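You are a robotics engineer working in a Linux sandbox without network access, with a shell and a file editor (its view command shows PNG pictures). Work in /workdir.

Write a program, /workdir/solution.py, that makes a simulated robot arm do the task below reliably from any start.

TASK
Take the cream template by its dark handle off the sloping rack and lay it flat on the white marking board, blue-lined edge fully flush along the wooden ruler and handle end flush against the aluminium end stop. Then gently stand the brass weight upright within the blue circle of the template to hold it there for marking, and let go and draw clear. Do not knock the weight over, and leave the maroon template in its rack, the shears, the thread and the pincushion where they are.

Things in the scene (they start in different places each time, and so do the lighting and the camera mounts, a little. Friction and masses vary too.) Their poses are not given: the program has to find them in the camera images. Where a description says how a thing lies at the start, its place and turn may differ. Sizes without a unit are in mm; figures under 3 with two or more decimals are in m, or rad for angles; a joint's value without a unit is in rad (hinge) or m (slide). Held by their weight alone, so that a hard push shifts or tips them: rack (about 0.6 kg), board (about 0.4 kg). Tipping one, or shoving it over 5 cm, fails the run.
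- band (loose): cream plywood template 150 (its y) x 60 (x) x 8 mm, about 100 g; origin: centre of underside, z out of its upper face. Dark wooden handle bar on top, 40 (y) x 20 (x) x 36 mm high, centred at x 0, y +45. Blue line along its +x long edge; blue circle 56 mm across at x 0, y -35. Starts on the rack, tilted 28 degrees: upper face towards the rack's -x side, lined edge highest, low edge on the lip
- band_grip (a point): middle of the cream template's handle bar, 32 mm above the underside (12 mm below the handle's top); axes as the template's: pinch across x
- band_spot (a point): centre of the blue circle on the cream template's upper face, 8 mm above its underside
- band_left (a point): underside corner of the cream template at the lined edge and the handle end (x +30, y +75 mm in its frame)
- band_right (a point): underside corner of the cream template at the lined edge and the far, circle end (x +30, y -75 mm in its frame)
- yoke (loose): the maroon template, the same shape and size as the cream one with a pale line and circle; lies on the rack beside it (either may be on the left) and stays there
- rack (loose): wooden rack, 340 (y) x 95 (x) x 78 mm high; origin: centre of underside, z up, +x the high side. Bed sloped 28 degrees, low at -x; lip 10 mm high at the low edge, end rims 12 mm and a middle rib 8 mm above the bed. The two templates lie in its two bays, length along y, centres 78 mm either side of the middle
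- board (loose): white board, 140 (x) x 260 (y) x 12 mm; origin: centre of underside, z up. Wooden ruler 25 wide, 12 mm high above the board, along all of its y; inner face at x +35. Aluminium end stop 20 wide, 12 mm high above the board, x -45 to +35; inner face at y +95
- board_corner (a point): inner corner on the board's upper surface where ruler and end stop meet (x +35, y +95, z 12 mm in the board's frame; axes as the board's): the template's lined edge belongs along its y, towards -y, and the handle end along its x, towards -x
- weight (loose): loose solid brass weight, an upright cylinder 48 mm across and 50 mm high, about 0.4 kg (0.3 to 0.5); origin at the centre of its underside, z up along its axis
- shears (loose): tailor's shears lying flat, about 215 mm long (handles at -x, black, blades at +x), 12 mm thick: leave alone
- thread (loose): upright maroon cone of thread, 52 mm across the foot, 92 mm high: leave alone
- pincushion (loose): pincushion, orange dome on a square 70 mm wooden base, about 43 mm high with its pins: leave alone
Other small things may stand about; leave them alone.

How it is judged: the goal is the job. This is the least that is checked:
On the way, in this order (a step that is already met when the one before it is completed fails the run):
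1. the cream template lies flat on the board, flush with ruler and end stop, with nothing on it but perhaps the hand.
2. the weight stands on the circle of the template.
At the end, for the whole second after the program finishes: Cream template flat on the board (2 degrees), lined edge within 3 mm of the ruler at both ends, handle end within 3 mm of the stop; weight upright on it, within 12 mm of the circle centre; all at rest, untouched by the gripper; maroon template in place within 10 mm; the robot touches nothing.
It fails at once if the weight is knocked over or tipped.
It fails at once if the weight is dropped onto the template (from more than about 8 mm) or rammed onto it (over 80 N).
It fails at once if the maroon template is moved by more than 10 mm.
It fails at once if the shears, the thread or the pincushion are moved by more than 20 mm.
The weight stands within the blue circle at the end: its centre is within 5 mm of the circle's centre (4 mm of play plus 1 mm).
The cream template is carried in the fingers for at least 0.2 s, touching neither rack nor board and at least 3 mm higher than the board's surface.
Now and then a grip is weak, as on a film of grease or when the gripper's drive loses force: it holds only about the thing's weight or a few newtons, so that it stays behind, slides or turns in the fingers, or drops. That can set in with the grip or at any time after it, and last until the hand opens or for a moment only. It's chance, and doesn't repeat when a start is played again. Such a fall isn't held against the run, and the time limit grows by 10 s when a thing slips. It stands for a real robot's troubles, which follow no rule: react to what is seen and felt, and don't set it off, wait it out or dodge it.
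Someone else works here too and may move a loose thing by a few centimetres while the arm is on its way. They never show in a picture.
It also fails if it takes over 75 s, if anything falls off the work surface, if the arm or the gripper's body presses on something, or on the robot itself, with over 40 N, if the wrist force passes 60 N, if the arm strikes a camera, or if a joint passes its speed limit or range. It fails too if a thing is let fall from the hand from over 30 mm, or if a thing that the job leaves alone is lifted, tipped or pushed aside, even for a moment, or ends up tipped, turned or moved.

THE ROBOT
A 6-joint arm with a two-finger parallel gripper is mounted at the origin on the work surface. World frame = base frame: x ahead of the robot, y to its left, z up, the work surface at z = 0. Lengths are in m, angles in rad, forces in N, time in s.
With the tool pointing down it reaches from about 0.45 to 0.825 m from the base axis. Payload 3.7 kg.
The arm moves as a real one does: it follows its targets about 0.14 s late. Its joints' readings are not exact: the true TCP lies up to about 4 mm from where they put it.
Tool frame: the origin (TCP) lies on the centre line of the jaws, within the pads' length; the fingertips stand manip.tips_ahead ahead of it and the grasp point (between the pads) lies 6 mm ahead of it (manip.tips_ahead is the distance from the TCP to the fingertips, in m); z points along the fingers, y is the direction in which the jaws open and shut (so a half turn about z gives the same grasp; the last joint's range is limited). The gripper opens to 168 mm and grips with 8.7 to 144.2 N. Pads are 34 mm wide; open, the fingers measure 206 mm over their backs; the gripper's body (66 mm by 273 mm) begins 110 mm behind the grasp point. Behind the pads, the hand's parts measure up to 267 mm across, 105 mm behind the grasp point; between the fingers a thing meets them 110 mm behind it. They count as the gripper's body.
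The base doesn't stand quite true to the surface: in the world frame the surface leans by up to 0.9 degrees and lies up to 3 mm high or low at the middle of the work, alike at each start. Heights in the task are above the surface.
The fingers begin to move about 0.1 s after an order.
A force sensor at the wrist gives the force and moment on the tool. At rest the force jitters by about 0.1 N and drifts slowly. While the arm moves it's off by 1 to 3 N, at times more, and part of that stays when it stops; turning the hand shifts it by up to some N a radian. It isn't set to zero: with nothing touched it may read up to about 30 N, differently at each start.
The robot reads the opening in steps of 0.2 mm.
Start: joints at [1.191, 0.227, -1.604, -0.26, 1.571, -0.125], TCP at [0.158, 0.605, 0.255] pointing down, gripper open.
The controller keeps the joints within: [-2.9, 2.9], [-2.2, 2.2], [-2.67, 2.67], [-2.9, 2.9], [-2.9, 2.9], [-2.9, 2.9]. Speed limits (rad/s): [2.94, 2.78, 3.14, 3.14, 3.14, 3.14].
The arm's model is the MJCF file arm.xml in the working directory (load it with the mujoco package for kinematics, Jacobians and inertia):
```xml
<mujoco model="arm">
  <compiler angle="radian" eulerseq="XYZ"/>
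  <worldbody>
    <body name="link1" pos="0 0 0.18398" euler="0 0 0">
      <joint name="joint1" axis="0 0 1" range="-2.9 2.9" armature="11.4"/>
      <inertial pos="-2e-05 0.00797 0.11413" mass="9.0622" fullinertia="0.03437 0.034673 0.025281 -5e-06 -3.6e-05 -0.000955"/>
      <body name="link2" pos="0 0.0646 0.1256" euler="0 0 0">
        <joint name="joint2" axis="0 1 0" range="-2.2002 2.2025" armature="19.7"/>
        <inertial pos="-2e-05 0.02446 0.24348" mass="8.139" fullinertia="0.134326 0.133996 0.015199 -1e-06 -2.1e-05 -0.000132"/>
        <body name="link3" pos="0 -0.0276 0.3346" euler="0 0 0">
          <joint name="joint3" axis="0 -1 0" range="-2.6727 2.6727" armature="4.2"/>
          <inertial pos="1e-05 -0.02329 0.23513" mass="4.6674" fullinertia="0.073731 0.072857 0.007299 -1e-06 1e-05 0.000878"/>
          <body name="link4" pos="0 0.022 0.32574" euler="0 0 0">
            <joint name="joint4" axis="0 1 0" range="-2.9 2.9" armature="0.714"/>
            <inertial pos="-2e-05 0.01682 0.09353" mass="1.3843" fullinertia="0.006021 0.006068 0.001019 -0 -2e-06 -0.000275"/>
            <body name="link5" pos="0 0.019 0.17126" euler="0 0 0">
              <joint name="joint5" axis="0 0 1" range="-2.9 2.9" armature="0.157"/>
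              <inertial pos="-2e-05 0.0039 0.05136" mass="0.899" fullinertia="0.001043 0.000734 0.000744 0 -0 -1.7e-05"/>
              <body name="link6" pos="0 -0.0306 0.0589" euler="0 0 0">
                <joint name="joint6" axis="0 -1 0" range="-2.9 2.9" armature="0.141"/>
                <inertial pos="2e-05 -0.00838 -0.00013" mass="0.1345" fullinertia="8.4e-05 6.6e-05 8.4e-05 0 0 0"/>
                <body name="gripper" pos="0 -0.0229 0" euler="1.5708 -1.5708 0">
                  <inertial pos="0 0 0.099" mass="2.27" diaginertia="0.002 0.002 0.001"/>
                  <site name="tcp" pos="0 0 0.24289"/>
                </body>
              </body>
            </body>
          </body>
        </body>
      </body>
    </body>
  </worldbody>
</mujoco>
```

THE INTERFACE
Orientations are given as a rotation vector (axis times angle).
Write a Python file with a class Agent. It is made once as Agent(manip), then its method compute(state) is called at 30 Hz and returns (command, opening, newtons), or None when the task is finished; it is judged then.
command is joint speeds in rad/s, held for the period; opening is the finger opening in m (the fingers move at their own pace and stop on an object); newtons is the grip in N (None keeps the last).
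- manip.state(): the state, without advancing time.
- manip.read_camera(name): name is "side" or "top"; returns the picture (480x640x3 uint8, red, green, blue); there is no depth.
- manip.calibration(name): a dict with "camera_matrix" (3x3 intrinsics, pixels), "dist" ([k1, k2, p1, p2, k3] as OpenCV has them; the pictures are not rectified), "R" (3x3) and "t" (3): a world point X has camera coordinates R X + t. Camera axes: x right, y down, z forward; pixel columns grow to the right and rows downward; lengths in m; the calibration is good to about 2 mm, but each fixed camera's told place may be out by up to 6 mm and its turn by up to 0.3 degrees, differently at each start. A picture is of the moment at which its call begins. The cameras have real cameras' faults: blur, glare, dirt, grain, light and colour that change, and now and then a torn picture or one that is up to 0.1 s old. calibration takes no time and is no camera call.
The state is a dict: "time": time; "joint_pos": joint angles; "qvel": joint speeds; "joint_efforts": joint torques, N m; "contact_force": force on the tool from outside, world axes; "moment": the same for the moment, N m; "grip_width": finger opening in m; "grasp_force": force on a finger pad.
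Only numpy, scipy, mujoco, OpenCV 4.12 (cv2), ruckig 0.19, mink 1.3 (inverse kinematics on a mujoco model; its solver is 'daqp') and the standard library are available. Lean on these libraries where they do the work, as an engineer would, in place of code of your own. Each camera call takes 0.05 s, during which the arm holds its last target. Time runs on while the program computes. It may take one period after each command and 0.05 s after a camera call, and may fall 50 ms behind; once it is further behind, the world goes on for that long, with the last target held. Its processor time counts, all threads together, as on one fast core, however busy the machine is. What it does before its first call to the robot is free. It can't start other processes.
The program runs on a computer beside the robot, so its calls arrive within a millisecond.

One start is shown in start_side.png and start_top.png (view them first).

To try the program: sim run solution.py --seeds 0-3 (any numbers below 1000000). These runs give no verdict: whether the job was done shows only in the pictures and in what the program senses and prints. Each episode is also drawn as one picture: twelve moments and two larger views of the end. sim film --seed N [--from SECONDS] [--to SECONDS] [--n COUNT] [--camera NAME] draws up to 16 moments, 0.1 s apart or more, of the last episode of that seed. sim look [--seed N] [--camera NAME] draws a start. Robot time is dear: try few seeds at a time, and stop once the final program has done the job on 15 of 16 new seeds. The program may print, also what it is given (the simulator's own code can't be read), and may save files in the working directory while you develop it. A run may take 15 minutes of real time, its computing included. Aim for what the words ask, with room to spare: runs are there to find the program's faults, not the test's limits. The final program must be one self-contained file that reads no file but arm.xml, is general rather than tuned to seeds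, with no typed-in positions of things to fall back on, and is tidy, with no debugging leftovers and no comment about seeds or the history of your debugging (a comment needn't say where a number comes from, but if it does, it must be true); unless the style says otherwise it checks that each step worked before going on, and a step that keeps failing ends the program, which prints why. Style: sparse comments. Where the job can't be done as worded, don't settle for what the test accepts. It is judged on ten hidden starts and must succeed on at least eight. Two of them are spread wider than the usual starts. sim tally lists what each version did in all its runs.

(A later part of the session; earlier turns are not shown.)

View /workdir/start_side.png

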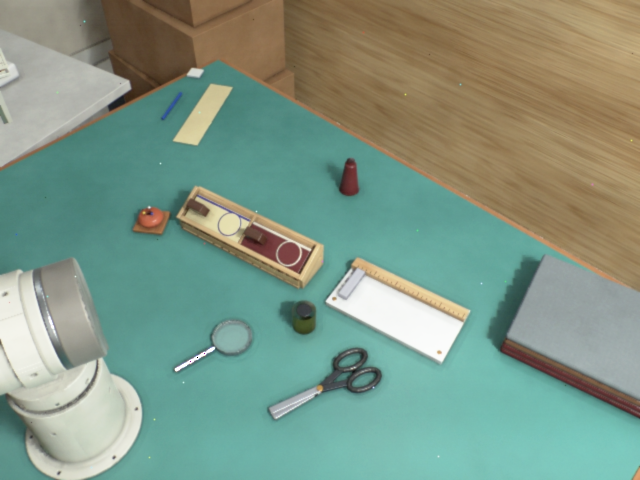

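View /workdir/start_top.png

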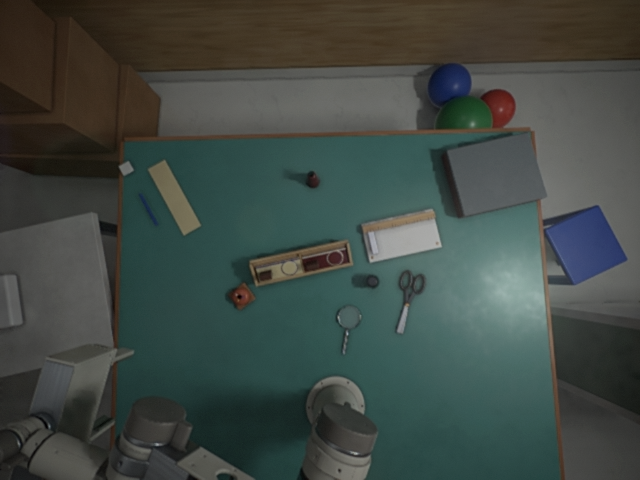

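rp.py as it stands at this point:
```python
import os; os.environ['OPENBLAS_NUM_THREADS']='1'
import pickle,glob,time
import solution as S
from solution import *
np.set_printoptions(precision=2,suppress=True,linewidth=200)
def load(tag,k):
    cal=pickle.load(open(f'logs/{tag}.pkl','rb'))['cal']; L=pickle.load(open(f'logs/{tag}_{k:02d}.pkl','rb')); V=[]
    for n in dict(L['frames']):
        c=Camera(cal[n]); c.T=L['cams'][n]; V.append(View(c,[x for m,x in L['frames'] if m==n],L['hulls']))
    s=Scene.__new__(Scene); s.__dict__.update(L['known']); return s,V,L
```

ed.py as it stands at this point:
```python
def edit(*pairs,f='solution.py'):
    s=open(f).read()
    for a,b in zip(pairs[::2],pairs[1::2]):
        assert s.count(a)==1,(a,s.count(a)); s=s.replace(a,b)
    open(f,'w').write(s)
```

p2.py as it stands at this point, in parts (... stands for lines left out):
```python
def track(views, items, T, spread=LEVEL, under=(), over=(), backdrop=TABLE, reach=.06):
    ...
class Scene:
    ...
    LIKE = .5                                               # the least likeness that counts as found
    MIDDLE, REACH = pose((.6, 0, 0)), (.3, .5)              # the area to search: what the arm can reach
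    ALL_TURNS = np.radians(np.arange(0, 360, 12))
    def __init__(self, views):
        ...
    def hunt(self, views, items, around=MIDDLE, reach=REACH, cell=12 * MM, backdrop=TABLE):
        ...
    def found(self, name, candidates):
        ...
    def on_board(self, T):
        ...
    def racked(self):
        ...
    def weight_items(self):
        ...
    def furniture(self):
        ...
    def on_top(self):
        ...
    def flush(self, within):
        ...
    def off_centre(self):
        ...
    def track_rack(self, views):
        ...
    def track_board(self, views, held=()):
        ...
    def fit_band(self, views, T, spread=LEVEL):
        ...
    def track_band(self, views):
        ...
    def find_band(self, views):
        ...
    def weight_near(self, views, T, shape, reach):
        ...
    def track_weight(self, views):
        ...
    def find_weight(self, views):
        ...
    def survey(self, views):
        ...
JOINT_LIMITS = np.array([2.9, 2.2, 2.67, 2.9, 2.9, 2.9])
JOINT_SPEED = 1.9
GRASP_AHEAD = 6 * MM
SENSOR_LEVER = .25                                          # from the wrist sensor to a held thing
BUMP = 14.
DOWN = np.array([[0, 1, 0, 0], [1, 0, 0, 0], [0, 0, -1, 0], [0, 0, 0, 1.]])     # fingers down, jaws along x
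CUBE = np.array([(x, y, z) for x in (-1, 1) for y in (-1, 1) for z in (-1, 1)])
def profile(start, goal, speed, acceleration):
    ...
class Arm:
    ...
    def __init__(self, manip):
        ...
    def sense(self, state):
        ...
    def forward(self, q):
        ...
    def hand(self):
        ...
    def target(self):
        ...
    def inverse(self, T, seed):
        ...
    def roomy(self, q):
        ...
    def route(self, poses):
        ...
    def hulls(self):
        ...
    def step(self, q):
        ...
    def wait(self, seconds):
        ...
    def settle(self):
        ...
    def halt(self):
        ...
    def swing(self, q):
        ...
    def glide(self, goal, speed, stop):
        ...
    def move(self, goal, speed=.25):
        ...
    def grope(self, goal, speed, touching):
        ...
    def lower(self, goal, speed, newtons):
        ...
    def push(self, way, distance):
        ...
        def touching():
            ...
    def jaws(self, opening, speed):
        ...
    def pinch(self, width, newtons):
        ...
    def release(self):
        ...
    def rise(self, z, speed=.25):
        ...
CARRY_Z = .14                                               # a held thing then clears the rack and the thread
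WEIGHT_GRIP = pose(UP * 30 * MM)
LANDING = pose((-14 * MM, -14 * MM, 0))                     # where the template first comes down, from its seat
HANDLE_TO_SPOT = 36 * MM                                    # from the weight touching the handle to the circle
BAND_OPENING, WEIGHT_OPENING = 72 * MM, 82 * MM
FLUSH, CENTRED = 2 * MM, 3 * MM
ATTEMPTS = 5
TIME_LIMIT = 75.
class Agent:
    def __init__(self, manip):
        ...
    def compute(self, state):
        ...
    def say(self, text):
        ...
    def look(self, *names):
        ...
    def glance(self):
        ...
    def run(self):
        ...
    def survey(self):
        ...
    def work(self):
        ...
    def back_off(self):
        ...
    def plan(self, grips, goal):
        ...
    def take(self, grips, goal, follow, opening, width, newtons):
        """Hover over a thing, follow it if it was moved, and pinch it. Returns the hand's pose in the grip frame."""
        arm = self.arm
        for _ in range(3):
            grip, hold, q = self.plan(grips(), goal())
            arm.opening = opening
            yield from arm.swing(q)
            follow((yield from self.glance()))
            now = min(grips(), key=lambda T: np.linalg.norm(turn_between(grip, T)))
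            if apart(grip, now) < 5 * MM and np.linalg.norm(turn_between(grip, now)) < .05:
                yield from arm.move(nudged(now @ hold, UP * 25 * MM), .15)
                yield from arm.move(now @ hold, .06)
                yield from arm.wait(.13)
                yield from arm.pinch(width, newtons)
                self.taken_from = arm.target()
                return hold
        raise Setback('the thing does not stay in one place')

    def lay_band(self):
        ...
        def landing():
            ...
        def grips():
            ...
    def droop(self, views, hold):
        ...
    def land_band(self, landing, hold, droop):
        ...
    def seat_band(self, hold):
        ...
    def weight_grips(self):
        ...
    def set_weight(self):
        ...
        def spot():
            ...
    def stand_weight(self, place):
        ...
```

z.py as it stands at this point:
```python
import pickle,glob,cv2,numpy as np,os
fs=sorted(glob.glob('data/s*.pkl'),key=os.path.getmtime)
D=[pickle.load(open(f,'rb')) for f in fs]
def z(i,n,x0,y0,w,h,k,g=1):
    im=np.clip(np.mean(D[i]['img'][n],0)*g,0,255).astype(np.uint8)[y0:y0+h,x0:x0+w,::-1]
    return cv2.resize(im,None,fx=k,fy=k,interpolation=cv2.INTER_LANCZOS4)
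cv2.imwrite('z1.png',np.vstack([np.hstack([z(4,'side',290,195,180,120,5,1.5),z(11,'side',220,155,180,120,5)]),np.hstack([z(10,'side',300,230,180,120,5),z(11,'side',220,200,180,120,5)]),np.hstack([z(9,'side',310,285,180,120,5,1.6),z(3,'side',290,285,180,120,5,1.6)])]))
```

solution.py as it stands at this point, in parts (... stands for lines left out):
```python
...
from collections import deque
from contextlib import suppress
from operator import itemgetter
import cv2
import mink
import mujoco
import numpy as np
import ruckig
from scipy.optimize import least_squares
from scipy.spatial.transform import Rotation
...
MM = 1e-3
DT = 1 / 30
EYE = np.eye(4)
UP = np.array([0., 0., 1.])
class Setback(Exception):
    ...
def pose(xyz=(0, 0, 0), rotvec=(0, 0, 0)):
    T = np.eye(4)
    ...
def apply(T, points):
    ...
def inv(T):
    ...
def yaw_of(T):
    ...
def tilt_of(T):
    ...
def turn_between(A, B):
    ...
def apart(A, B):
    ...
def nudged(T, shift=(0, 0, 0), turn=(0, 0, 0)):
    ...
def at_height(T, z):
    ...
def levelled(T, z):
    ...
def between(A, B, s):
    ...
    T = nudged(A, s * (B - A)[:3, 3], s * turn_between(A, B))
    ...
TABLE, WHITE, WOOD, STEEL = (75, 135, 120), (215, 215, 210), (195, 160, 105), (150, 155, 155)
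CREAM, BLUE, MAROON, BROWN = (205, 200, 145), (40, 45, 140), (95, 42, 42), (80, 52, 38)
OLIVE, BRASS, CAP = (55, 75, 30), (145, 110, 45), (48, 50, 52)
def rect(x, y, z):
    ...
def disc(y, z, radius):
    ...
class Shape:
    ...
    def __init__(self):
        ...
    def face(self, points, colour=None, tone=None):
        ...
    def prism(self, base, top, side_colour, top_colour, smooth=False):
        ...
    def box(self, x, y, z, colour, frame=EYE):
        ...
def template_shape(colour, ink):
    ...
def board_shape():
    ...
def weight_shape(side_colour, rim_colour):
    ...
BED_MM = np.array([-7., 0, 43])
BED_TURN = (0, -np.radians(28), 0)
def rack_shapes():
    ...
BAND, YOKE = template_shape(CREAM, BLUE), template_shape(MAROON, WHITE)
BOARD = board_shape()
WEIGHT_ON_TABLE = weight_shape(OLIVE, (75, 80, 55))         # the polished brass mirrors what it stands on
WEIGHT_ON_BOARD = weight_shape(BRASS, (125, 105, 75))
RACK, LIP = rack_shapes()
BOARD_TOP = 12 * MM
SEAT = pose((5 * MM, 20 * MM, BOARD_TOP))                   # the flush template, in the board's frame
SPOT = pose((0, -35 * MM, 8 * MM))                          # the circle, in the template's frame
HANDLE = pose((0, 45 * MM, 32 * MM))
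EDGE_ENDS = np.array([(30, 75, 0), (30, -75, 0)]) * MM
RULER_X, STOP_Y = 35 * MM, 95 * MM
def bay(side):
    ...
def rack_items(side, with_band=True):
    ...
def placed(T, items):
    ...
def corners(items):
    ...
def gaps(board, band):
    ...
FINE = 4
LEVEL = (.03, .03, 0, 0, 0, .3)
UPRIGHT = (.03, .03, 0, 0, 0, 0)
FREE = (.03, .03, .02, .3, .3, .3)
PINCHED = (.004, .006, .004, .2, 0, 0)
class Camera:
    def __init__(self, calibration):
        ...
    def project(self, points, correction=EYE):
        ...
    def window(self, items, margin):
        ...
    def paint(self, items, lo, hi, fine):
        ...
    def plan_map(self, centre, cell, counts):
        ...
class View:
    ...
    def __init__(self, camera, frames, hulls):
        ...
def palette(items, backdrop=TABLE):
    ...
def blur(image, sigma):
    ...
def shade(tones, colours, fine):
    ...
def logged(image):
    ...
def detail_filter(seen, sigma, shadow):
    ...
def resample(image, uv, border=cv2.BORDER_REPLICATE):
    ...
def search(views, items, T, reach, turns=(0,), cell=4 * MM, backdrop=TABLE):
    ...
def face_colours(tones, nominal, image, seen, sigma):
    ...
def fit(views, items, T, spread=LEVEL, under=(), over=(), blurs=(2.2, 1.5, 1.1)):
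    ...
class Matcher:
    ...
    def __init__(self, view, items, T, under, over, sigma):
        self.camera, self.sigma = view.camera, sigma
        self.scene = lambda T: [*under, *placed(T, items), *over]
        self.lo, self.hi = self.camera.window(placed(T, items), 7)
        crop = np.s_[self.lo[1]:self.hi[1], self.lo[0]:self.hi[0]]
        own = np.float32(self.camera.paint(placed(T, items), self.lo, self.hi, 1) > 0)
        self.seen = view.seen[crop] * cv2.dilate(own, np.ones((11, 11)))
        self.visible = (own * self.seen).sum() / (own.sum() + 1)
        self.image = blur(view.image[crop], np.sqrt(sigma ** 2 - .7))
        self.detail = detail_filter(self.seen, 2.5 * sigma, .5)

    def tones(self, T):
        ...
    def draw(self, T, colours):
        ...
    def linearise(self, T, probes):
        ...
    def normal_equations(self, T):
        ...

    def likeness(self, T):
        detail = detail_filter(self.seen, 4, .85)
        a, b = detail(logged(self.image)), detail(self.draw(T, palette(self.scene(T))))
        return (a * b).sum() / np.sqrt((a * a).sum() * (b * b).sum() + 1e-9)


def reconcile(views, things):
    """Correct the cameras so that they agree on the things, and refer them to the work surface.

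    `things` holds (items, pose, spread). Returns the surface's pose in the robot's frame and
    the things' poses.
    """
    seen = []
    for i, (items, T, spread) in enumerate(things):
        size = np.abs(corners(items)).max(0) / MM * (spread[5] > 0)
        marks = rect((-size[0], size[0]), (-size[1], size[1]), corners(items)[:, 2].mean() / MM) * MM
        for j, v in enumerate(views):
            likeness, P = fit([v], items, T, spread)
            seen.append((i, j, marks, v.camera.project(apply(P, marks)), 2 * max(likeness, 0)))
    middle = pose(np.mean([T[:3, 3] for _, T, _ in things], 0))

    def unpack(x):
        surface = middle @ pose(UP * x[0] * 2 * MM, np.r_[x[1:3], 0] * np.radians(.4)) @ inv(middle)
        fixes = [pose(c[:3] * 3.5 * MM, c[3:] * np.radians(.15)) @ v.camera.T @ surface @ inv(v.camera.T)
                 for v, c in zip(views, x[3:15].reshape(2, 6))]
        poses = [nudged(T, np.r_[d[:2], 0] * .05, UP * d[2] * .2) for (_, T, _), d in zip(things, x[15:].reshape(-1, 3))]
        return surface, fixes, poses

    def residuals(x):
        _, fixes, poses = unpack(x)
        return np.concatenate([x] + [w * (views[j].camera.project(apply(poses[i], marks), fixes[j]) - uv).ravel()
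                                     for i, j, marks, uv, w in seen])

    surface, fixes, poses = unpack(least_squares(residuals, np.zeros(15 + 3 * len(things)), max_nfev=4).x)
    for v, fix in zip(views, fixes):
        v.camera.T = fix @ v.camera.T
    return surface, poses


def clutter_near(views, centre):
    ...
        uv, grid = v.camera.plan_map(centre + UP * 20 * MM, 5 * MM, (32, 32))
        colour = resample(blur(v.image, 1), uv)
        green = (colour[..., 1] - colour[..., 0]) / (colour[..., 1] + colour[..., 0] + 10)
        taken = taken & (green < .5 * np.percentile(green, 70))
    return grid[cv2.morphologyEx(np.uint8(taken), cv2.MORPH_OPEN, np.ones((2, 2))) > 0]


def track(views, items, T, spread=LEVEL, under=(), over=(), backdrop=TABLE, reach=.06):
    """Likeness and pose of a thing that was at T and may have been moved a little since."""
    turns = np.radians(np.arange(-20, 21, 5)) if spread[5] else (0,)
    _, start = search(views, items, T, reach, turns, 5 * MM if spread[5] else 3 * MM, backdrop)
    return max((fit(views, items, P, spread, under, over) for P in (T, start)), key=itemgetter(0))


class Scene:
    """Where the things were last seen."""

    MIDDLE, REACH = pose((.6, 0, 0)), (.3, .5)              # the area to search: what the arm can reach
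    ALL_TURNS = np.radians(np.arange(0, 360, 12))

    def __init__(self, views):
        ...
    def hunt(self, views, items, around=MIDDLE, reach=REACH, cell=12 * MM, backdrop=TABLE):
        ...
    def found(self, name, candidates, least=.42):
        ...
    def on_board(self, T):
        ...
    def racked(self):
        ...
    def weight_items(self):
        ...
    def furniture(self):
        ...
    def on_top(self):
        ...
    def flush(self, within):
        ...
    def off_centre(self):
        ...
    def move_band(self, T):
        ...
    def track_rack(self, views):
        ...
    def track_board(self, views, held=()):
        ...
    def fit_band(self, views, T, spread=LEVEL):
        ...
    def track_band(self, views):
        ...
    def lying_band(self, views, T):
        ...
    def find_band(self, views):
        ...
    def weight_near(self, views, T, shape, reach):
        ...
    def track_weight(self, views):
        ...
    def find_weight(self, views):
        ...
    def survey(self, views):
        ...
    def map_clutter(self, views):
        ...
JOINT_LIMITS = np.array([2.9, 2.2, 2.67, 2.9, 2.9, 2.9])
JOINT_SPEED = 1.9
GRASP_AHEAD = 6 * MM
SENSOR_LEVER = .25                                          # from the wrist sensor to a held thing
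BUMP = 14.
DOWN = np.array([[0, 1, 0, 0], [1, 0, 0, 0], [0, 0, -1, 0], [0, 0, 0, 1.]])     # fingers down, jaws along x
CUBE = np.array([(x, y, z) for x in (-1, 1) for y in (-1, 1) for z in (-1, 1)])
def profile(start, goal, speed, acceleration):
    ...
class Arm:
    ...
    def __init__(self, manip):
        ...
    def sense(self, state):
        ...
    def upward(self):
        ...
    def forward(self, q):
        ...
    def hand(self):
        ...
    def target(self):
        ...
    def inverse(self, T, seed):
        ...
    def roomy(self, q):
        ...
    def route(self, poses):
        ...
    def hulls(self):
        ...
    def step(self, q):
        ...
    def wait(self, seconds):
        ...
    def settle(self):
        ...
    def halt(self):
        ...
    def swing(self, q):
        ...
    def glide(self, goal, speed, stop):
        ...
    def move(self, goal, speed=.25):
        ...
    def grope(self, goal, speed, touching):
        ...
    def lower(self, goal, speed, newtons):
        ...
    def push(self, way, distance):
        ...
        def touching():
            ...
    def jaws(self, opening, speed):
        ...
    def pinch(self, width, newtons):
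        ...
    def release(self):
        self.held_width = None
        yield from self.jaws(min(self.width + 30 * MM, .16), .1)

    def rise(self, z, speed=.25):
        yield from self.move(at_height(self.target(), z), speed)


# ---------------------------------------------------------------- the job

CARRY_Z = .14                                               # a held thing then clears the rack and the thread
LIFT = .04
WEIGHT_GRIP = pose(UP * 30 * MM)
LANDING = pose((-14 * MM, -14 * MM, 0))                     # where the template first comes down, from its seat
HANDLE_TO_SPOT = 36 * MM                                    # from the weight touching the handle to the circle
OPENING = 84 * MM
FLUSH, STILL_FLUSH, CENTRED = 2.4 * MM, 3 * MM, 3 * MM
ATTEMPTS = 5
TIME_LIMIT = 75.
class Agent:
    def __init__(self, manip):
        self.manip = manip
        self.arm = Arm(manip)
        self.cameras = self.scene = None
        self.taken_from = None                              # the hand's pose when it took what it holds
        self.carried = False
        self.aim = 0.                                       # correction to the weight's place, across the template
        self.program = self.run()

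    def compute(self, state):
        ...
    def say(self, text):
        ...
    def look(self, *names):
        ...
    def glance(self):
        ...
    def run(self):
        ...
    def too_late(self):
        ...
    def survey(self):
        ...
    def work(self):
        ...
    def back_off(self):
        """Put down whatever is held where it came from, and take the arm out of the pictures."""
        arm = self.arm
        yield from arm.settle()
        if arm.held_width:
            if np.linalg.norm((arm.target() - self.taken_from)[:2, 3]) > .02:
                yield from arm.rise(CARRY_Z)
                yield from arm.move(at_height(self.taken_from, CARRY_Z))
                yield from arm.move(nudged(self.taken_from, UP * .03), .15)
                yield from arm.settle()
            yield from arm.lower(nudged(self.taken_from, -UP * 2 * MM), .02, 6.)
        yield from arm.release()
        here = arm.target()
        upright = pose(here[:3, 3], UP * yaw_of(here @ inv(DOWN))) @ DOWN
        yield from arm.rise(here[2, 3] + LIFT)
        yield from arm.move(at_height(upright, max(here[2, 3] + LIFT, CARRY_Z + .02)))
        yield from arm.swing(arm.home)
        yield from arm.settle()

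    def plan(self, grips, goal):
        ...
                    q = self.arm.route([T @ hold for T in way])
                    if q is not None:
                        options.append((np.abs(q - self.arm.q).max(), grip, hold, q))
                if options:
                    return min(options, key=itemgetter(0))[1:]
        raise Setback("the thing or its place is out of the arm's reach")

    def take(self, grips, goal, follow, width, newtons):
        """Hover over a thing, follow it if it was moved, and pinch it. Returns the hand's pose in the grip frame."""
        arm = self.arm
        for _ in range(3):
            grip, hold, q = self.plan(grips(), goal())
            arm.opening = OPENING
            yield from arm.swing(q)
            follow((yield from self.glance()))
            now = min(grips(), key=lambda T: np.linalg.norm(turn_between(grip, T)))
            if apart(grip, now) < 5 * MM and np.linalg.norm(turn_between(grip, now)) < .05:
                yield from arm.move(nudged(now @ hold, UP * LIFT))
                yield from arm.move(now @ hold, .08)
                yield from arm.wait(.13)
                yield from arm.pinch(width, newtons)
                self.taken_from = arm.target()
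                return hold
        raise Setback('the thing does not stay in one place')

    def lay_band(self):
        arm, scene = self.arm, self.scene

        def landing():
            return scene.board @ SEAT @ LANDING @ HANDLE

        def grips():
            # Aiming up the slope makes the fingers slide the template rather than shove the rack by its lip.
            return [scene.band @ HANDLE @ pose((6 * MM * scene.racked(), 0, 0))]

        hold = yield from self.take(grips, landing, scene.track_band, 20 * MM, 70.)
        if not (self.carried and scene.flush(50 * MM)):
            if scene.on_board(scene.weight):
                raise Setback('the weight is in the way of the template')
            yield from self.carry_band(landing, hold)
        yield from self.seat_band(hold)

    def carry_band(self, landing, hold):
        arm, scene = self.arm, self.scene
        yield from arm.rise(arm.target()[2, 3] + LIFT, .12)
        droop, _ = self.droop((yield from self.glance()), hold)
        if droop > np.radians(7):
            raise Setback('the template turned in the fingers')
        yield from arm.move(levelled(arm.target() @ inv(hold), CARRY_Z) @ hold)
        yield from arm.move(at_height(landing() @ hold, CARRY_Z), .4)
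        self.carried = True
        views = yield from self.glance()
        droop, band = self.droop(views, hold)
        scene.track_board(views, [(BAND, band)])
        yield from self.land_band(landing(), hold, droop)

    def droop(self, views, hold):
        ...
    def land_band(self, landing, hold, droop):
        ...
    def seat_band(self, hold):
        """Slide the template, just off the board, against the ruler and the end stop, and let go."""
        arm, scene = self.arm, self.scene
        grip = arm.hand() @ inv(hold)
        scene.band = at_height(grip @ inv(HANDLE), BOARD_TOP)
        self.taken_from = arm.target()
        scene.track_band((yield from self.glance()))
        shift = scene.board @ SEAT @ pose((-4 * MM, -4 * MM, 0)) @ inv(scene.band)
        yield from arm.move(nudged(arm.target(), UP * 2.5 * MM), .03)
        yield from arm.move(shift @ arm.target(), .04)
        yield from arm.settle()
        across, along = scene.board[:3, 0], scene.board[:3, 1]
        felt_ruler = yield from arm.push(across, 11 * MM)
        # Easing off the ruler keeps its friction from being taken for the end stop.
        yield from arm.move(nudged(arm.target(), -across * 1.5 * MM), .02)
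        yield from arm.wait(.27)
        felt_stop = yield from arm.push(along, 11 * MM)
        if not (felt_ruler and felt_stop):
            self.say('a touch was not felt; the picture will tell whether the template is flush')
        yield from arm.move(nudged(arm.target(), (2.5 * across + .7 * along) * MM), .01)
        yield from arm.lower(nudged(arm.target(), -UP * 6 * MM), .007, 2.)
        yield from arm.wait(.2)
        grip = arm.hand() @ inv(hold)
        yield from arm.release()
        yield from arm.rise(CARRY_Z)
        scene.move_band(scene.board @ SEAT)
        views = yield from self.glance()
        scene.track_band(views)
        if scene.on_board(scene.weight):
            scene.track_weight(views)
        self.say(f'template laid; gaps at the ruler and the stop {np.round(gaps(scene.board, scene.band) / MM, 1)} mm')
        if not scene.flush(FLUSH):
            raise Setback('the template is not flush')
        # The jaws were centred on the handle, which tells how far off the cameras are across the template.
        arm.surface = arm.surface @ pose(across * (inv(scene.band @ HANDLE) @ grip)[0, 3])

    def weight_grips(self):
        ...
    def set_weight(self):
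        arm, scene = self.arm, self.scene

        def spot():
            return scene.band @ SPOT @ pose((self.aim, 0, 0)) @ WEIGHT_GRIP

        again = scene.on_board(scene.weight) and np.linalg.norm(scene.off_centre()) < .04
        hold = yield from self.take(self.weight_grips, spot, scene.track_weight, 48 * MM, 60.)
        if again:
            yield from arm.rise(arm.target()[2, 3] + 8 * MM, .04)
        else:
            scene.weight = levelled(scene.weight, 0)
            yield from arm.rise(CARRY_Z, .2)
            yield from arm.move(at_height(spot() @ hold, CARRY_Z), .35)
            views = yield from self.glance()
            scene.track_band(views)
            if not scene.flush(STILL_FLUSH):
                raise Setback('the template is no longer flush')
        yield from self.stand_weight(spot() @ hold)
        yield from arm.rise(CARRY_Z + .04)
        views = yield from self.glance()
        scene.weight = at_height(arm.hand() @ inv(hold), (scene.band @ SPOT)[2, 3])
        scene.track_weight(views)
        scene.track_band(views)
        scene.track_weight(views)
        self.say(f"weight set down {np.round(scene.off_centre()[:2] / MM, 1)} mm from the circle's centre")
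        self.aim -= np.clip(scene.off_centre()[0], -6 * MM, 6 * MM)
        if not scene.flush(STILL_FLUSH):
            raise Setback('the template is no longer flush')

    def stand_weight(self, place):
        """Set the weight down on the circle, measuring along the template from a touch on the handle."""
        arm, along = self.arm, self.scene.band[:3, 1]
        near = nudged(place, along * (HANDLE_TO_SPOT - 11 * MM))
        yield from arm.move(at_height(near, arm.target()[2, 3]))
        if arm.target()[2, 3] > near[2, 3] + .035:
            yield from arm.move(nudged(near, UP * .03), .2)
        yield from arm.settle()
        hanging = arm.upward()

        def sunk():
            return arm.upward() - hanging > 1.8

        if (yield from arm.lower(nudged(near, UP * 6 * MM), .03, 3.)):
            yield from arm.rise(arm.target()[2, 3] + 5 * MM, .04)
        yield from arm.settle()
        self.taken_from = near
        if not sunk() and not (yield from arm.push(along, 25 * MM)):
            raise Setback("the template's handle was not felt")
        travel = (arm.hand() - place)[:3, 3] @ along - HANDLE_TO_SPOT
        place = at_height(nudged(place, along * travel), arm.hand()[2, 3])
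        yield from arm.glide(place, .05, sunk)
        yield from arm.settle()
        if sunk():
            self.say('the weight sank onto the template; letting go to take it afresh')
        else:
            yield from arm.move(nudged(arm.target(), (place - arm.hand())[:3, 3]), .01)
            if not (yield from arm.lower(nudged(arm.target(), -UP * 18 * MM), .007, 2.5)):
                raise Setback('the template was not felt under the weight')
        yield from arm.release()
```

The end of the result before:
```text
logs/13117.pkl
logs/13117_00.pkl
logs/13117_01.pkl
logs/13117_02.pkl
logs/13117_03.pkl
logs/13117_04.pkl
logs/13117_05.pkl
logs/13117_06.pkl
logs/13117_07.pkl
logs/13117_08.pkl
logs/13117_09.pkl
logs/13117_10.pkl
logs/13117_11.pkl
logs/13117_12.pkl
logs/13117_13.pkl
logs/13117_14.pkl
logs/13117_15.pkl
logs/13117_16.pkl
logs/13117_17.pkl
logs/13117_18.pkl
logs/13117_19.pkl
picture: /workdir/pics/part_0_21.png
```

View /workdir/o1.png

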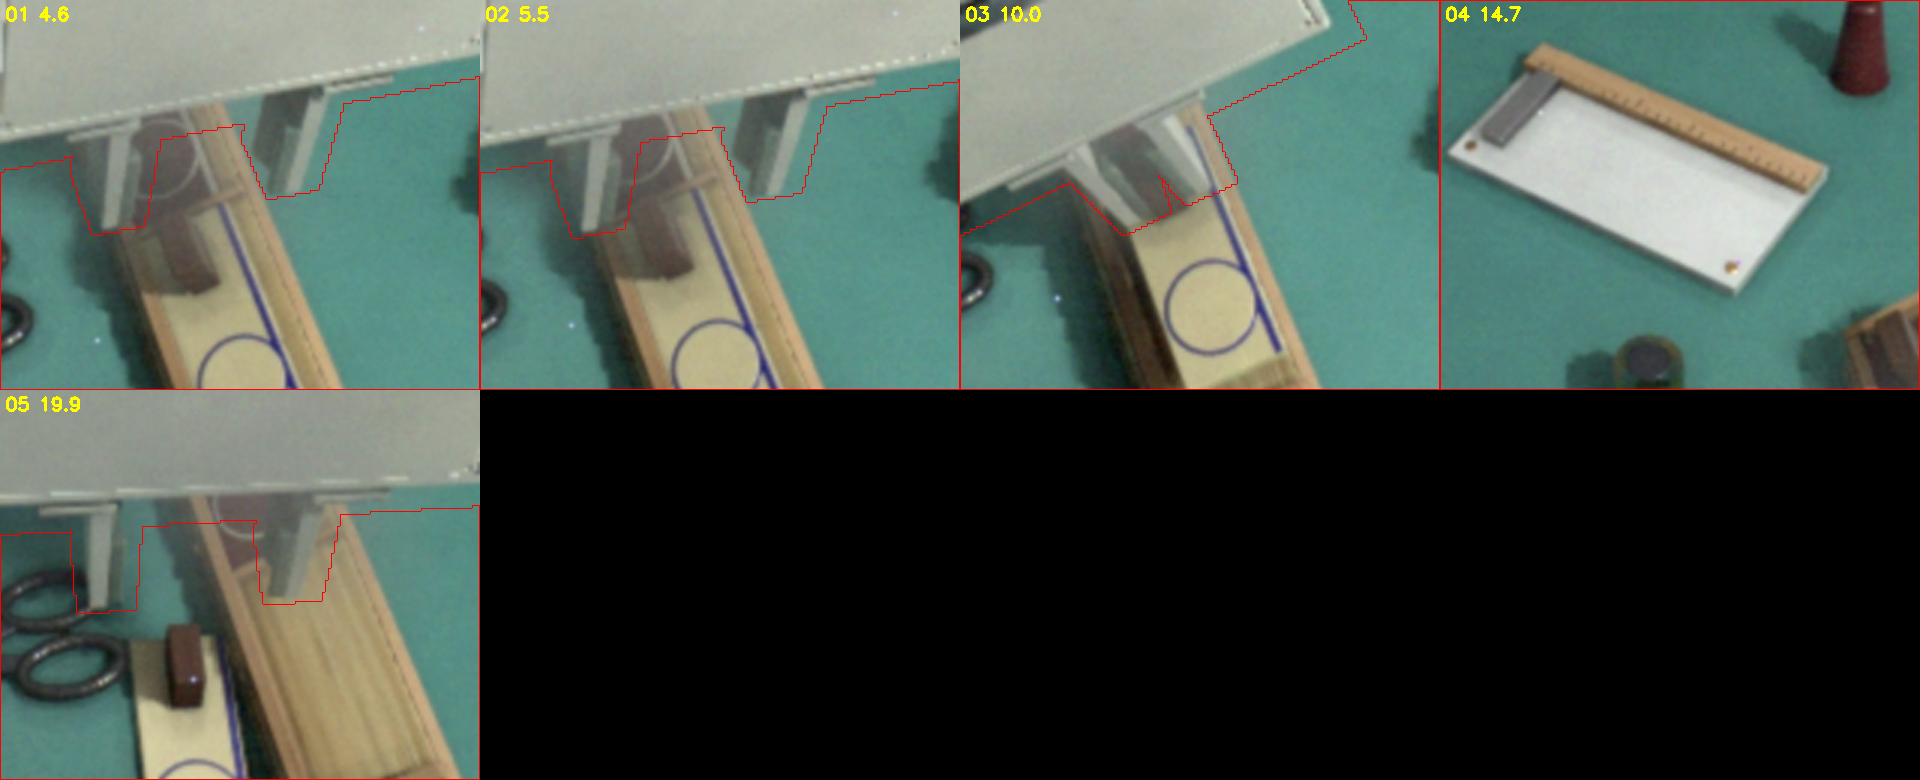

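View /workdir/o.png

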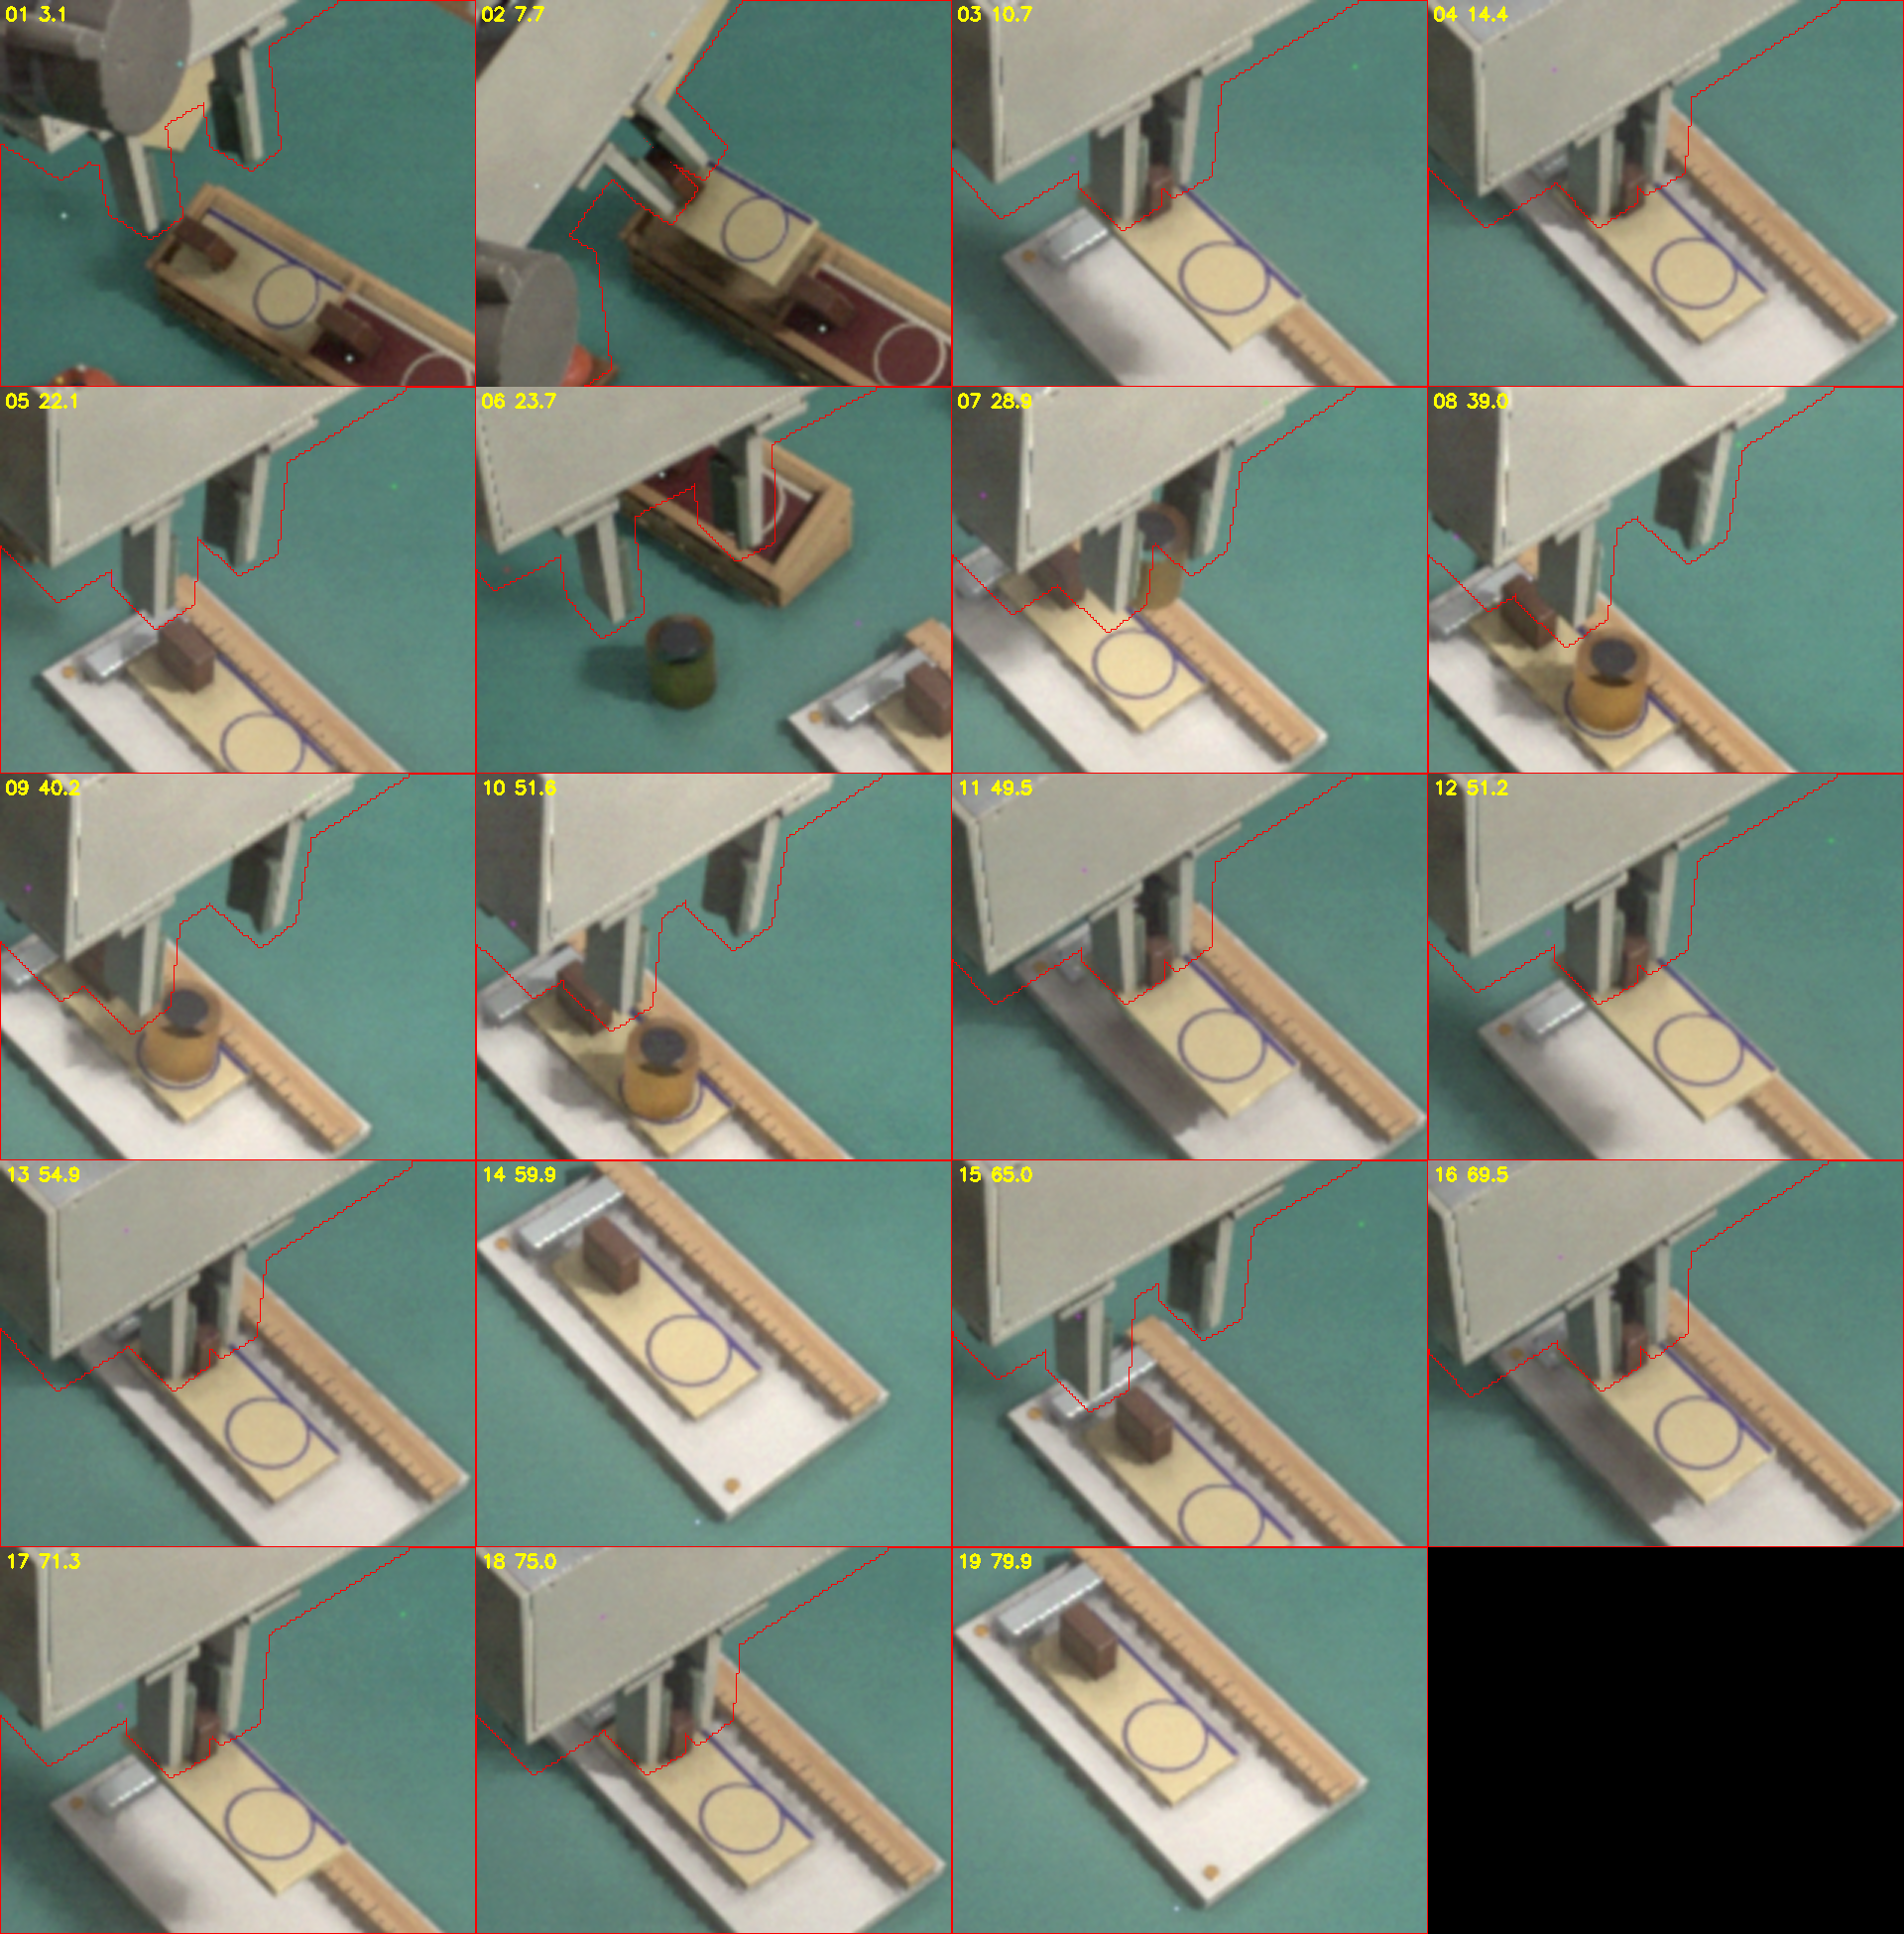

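```bash
cd /workdir; rm logs/13117_1[1-9].pkl; cat > t6.py <<'E'
from rp import *
import multiprocessing as mp
items=[]
for f in sorted(glob.glob('logs/?????_??.pkl')):
    tag,k=f[5:10],int(f[11:13])
    if k<4: continue
    L=pickle.load(open(f,'rb')); s=Scene.__new__(Scene); s.__dict__.update(L['known'])
    if len(L['frames'])==3 and gaps(s.board,s.band).max()<.003 and s.on_board(s.band) and np.linalg.norm((L['hand']-s.band)[:2,3])<.07: items.append((tag,k))
def job(a):
    sh,ms=a; i0=Matcher.__init__
    def init(self,*x):
        i0(self,*x); self.detail=detail_filter(self.seen,ms*self.sigma,sh)
    Matcher.__init__=init; G=[];W=[]
    for tag,k in items:
        s,V,L=load(tag,k)
        if s.on_board(s.weight): s.track_weight(V)
        s.track_band(V); G.append(gaps(s.board,s.band)*1e3)
        if s.on_board(s.weight): s.track_weight(V); W.append(s.off_centre()[:2]*1e3)
    Matcher.__init__=i0
    G=np.array(G); return a,G.mean(0),G.std(0),G.max(0),G.min(0),np.mean(W,0),np.std(W,0)
print(len(items))
for r in mp.Pool(4).map(job,[(.5,2.5),(.7,2.5),(.85,2.5),(.7,1.6)]): print(*r)
s,V,L=load('08630',1); _,V0,L0=load('08630',0)
for v in V0:
    a,P=fit([v],rack_items(s.side),s.rack); b,Q=track([v],rack_items(s.side),s.rack);c,B=track([v],[(BOARD,EYE)],s.board); print(a,(P-s.rack)[:2,3]*1e3,b,(Q-s.rack)[:2,3]*1e3,(B-s.board)[:2,3]*1e3)
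E
time python t6.py
```

```text
44
(0.5, 2.5) [ 0.05 -0.35  0.36] [0.8  0.81 0.69] [1.66 1.11 1.79] [-2.06 -2.88 -1.31] [ 0.93 -1.38] [2.07 0.05]
(0.7, 2.5) [ 0.21 -0.3   0.18] [0.68 0.46 0.49] [1.66 0.93 1.28] [-1.77 -1.29 -0.99] [ 0.39 -0.71] [2.31 0.28]
(0.85, 2.5) [ 0.32 -0.07  0.11] [0.72 0.5  0.52] [2.12 1.52 1.69] [-0.77 -1.21 -1.46] [-0.31 -0.36] [2.38 0.19]
(0.7, 1.6) [ 0.09 -0.28  0.08] [0.7  0.4  0.42] [1.95 0.63 1.1 ] [-1.75 -1.43 -0.94] [ 0.38 -0.47] [2.65 0.18]
0.63548803 [-2.86 -1.74] 0.84353364 [-7.3  -7.87] [-6.28 -4.69]
0.83271086 [1.16 0.2 ] 0.84337837 [ 1.63 -0.18] [3.57 2.6 ]

real	0m44.916s
user	2m32.743s
sys	0m1.081s
```

```bash
cd /workdir; python - <<'E'
from ed import edit
s=open('solution.py').read()
a=s.index("def track(views"); b=s.index("class Scene:"); tr=s[a:b]; s=s[:a]+s[b:]
a=s.index("def reconcile("); s=s[:a]+tr+s[a:]
open('solution.py','w').write(s)
edit("2.5 * sigma, .5)","2 * sigma, .72)",
"""    return max((fit(views, items, P, spread, under, over) for P in (T, start)), key=itemgetter(0))""",
"""    starts = [T] if np.allclose(start, T) else [T, start]
    return max((fit(views, items, P, spread, under, over) for P in starts), key=itemgetter(0))""",
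"            likeness, P = fit([v], items, T, spread)\n","            likeness, P = track([v], items, T, spread, reach=.02)\n",
"max_nfev=4).x)","loss='soft_l1', f_scale=2, max_nfev=6).x)",
"    surface, fixes, poses = unpack(least_squares(residuals, np.zeros(15 + 3 * len(things)), loss='soft_l1', f_scale=2, max_nfev=6).x)",
"    solution = least_squares(residuals, np.zeros(15 + 3 * len(things)), loss='soft_l1', f_scale=2, max_nfev=12)\n    surface, fixes, poses = unpack(solution.x)",
"""        # The jaws were centred on the handle, which tells how far off the cameras are across the template.
        arm.surface = arm.surface @ pose(across * (inv(scene.band @ HANDLE) @ grip)[0, 3])
""","""        # The jaws were centred on the handle, which tells how far off the cameras are across the template.
        self.seat = scene.board @ SEAT
        arm.surface = arm.surface @ pose(across * (inv(self.seat @ HANDLE) @ grip)[0, 3])
""",
"""            return scene.band @ SPOT @ pose((self.aim""","""            seen = scene.board @ SEAT
            if self.seat is None or apart(self.seat @ SPOT, seen @ SPOT) > 2.5 * MM:     # else trust the touch
                self.seat = seen
            return self.seat @ SPOT @ pose((self.aim""",
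"        self.carried = False\n","        self.carried = False\n        self.seat = None                                    # the flush template's pose when it was let go\n",
"arm, along = self.arm, self.scene.band[:3, 1]","arm, along = self.arm, self.seat[:3, 1]",
"    def take(self, grips, goal, follow, width, newtons):","    def take(self, grips, goal, follow, opening, width, newtons, speed):",
"arm.opening = OPENING","arm.opening = opening",
"""                yield from arm.move(nudged(now @ hold, UP * LIFT))
                yield from arm.move(now @ hold, .08)
                yield from arm.wait(.13)
""","""                yield from arm.move(at_height(now @ hold, max(now[2, 3] + LIFT, CLEAR_Z)))
                yield from arm.wait(.2)
                if (yield from arm.lower(now @ hold, speed, 9.)):
                    if arm.hand()[2, 3] - now[2, 3] > 12 * MM:
                        raise Setback('a finger came down on something')
                    yield from arm.rise(arm.target()[2, 3] + 2 * MM, .03)
""",
"LIFT = .04\n","CLEAR_Z = .105                                              # the fingertips then clear the rack\nLIFT = .04\n",
"""        hold = yield from self.take(grips, landing, scene.track_band, 20 * MM, 70.)
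""","""        # A fallen template may lie close to other things.
        opening, speed = (OPENING, .07) if scene.racked() else (46 * MM, .045)
        hold = yield from self.take(grips, landing, scene.track_band, opening, 20 * MM, 70., speed)
""",
"scene.track_weight, 48 * MM, 60.)","scene.track_weight, OPENING, 48 * MM, 60., .08)",
"""        yield from arm.rise(arm.target()[2, 3] + LIFT, .12)
""","""        yield from arm.rise(arm.target()[2, 3] + LIFT, .12)
""",
"""        yield from arm.move(levelled(arm.target() @ inv(hold), CARRY_Z) @ hold)
""","""        yield from arm.rise(max(arm.target()[2, 3], CLEAR_Z))
        yield from arm.move(levelled(arm.target() @ inv(hold), CARRY_Z) @ hold)
""",
"yield from self.jaws(min(self.width + 30 * MM, .16), .1)","yield from self.jaws(min(self.width + 22 * MM, .16), .1)",
"""        yield from arm.rise(here[2, 3] + LIFT)
        yield from arm.move(at_height(upright, max(here[2, 3] + LIFT, CARRY_Z + .02)))""","""        yield from arm.rise(max(here[2, 3], CLEAR_Z + .015))
        yield from arm.move(at_height(upright, max(here[2, 3], CARRY_Z + .02)))""")
E
cat > t7.py <<'E'
from rp import *
import multiprocessing as mp
D=[]
for f in sorted(glob.glob('data/s*.pkl')):
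    d=pickle.load(open(f,'rb')); D.append((f[5:8],d['cal'],{n:d['img'][n][:3] for n in d['img']}))
for f in sorted(glob.glob('logs/?????_00.pkl')):
    L=pickle.load(open(f,'rb')); D.append((f[5:10],pickle.load(open(f[:10]+'.pkl','rb'))['cal'],{n:[x for m,x in L['frames'] if m==n] for n in('side','top')}))
def job(i):
    tag,cal,im=D[i]; V=[View(Camera(cal[n]),im[n],[]) for n in('side','top')]
    out=[]; V2=[View(Camera(cal[n]),im[n],[]) for n in('side','top')]
    for k in range(3):
        sc,T=search(V2,[(WEIGHT_ON_TABLE,EYE)],Scene.MIDDLE,Scene.REACH,cell=5*MM)
        out.append('%.2f/%.2f %s'%(sc,np.mean([track([v],[(WEIGHT_ON_TABLE,EYE)],T,UPRIGHT,reach=.015)[0] for v in V]),T[:2,3]))
        for v in V2: cv2.circle(v.seen,tuple(v.camera.project(T[None,:3,3]+UP*.025)[0].astype(int)),22 if v is V2[0] else 12,0,-1)
    t=time.process_time(); s=Scene(V); t=time.process_time()-t
    dis=[np.abs(fit([v],it,T)[1]-T)[:2,3].max()*1e3 for it,T in(([(BOARD,EYE)],s.board),(rack_items(s.side),s.rack)) for v in V]
    return tag,*out,'t%.1f'%t,np.round(dis,1),'tilt',s.surface[2]*1e3
for r in mp.Pool(4).map(job,range(len(D))): print(*r)
E
python t7.py
```

```text
s0_ 0.63/0.70 [ 0.48 -0.14] 0.58/0.53 [0.78 0.01] 0.35/0.18 [ 0.66 -0.45] t6.4 [0.2 0.  0.5 0.5] tilt [  -1.06   -0.66 1000.      0.75]
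s10 0.60/0.70 [ 0.43 -0.04] 0.55/0.54 [ 0.8  -0.02] 0.37/0.23 [ 0.66 -0.45] t6.7 [0.2 0.1 0.  0.2] tilt [   1.2     0.23 1000.     -0.72]
s11 0.58/0.80 [0.41 0.18] 0.56/0.57 [0.78 0.02] 0.33/0.47 [0.34 0.28] t6.7 [0.2 0.5 0.4 0.5] tilt [ -4.55  -0.32 999.99   2.38]
s1_ 0.65/0.68 [ 0.49 -0.03] 0.60/0.51 [ 0.78 -0.04] 0.38/0.24 [ 0.67 -0.45] t5.5 [0.3 0.3 0.2 0.1] tilt [   0.08   -1.55 1000.      0.05]
s2_ 0.53/0.67 [ 0.51 -0.14] 0.49/0.56 [0.78 0.01] 0.34/0.42 [0.35 0.24] t5.3 [0.6 0.3 0.2 0.9] tilt [   1.13    1.12 1000.     -0.55]
s3_ 0.63/0.68 [0.4  0.12] 0.59/0.53 [0.8  0.01] 0.37/0.16 [ 0.66 -0.45] t5.4 [0.4 0.2 0.1 0.6] tilt [  -0.05   -1.66 1000.      0.13]
s4_ 0.66/0.74 [0.41 0.1 ] 0.60/0.53 [ 0.76 -0.04] 0.38/0.39 [ 0.62 -0.18] t7.8 [0.6 0.6 0.1 0.7] tilt [  2.36  -2.82 999.99  -0.74]
s5_ 0.67/0.68 [ 0.43 -0.09] 0.60/0.54 [0.76 0.01] 0.38/0.34 [ 0.66 -0.46] t6.1 [0.2 0.7 0.3 0.6] tilt [   1.62   -1.76 1000.     -1.08]
s6_ 0.65/0.65 [0.45 0.06] 0.59/0.52 [ 0.81 -0.01] 0.35/0.49 [0.32 0.26] t5.5 [0.6 0.4 0.1 0.6] tilt [  -1.89   -1.63 1000.      1.2 ]
s7_ 0.63/0.68 [ 0.44 -0.01] 0.57/0.49 [ 0.73 -0.01] 0.36/0.16 [ 0.66 -0.45] t6.7 [0.3 0.2 0.  0.6] tilt [  -0.62   -2.2  1000.      0.58]
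s8_ 0.59/0.67 [0.41 0.13] 0.55/0.49 [ 0.78 -0.04] 0.38/0.45 [0.51 0.24] t5.0 [0.2 0.  0.  0.3] tilt [   0.89    0.12 1000.     -0.45]
s9_ 0.62/0.69 [0.44 0.03] 0.58/0.51 [ 0.78 -0.03] 0.36/0.24 [ 0.66 -0.45] t6.6 [0.5 0.8 0.1 0. ] tilt [   0.33   -1.37 1000.     -0.27]
01895 0.67/0.71 [ 0.49 -0.11] 0.60/0.54 [0.82 0.01] 0.36/0.30 [ 0.67 -0.46] t8.1 [0.2 0.3 0.1 0.5] tilt [  -0.72   -2.65 1000.      0.21]
08630 0.57/0.62 [ 0.42 -0.07] 0.54/0.52 [0.78 0.02] 0.34/0.15 [ 0.66 -0.45] t5.9 [1.8 0.1 0.2 0.1] tilt [   1.52    1.23 1000.     -0.66]
08875 0.66/0.70 [0.46 0.06] 0.62/0.55 [0.8  0.01] 0.39/0.27 [ 0.52 -0.27] t5.2 [0.2 0.3 0.1 0.3] tilt [   0.17   -2.03 1000.      0.09]
13117 0.64/0.70 [0.42 0.  ] 0.57/0.51 [ 0.79 -0.03] 0.32/0.50 [0.36 0.26] t6.8 [0.5 0.6 0.4 0.5] tilt [   0.59    0.26 1000.     -0.35]
13534 0.65/0.72 [ 0.43 -0.07] 0.60/0.53 [ 0.78 -0.01] 0.38/0.15 [ 0.66 -0.45] t5.6 [1.1 0.3 0.2 0.4] tilt [   1.1     1.41 1000.     -0.53]
23901 0.66/0.74 [0.41 0.1 ] 0.60/0.53 [ 0.76 -0.04] 0.37/0.39 [ 0.62 -0.18] t6.3 [0.6 0.6 0.2 0.9] tilt [  2.26  -2.84 999.99  -0.66]
26971 0.64/0.75 [0.46 0.02] 0.58/0.48 [0.76 0.01] 0.39/0.50 [0.31 0.35] t5.2 [0.6 0.5 0.1 1. ] tilt [  -0.33   -1.39 1000.      0.26]
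33309 0.63/0.68 [0.4  0.12] 0.59/0.53 [0.8  0.01] 0.37/0.17 [ 0.66 -0.45] t6.4 [0.2 0.3 0.1 0.6] tilt [  -0.05   -1.48 1000.      0.11]
35739 0.54/0.67 [ 0.51 -0.14] 0.49/0.56 [0.78 0.01] 0.34/0.42 [0.35 0.24] t6.5 [0.6 0.3 0.3 0.9] tilt [   1.17    1.09 1000.     -0.57]
38456 0.68/0.74 [0.47 0.06] 0.60/0.53 [0.81 0.08] 0.39/0.16 [ 0.66 -0.45] t8.0 [0.4 0.2 0.2 0.5] tilt [   2.27    0.01 1000.     -1.27]
39759 0.63/0.66 [ 0.43 -0.08] 0.60/0.53 [0.76 0.01] 0.38/0.17 [ 0.67 -0.44] t7.0 [0.2 0.3 0.2 0.3] tilt [   0.04    0.57 1000.     -0.21]
59344 0.66/0.71 [ 0.49 -0.03] 0.59/0.50 [ 0.78 -0.04] 0.37/0.24 [ 0.67 -0.45] t5.8 [0.2 0.3 0.2 0.1] tilt [   0.12   -1.47 1000.      0.02]
70254 0.65/0.73 [0.45 0.01] 0.60/0.56 [0.77 0.06] 0.39/0.22 [ 0.66 -0.45] t5.6 [0.2 0.5 0.4 0.6] tilt [   0.5    -1.09 1000.     -0.37]
88420 0.60/0.62 [ 0.43 -0.07] 0.59/0.53 [ 0.73 -0.04] 0.34/0.21 [ 0.66 -0.46] t5.5 [0.3 0.5 0.2 1.3] tilt [ -1.3   -2.98 999.99   1.22]
90294 0.66/0.76 [0.41 0.13] 0.61/0.54 [0.79 0.01] 0.38/0.29 [0.59 0.34] t5.6 [0.3 0.1 0.5 0.7] tilt [  -0.51    0.04 1000.      0.37]
```

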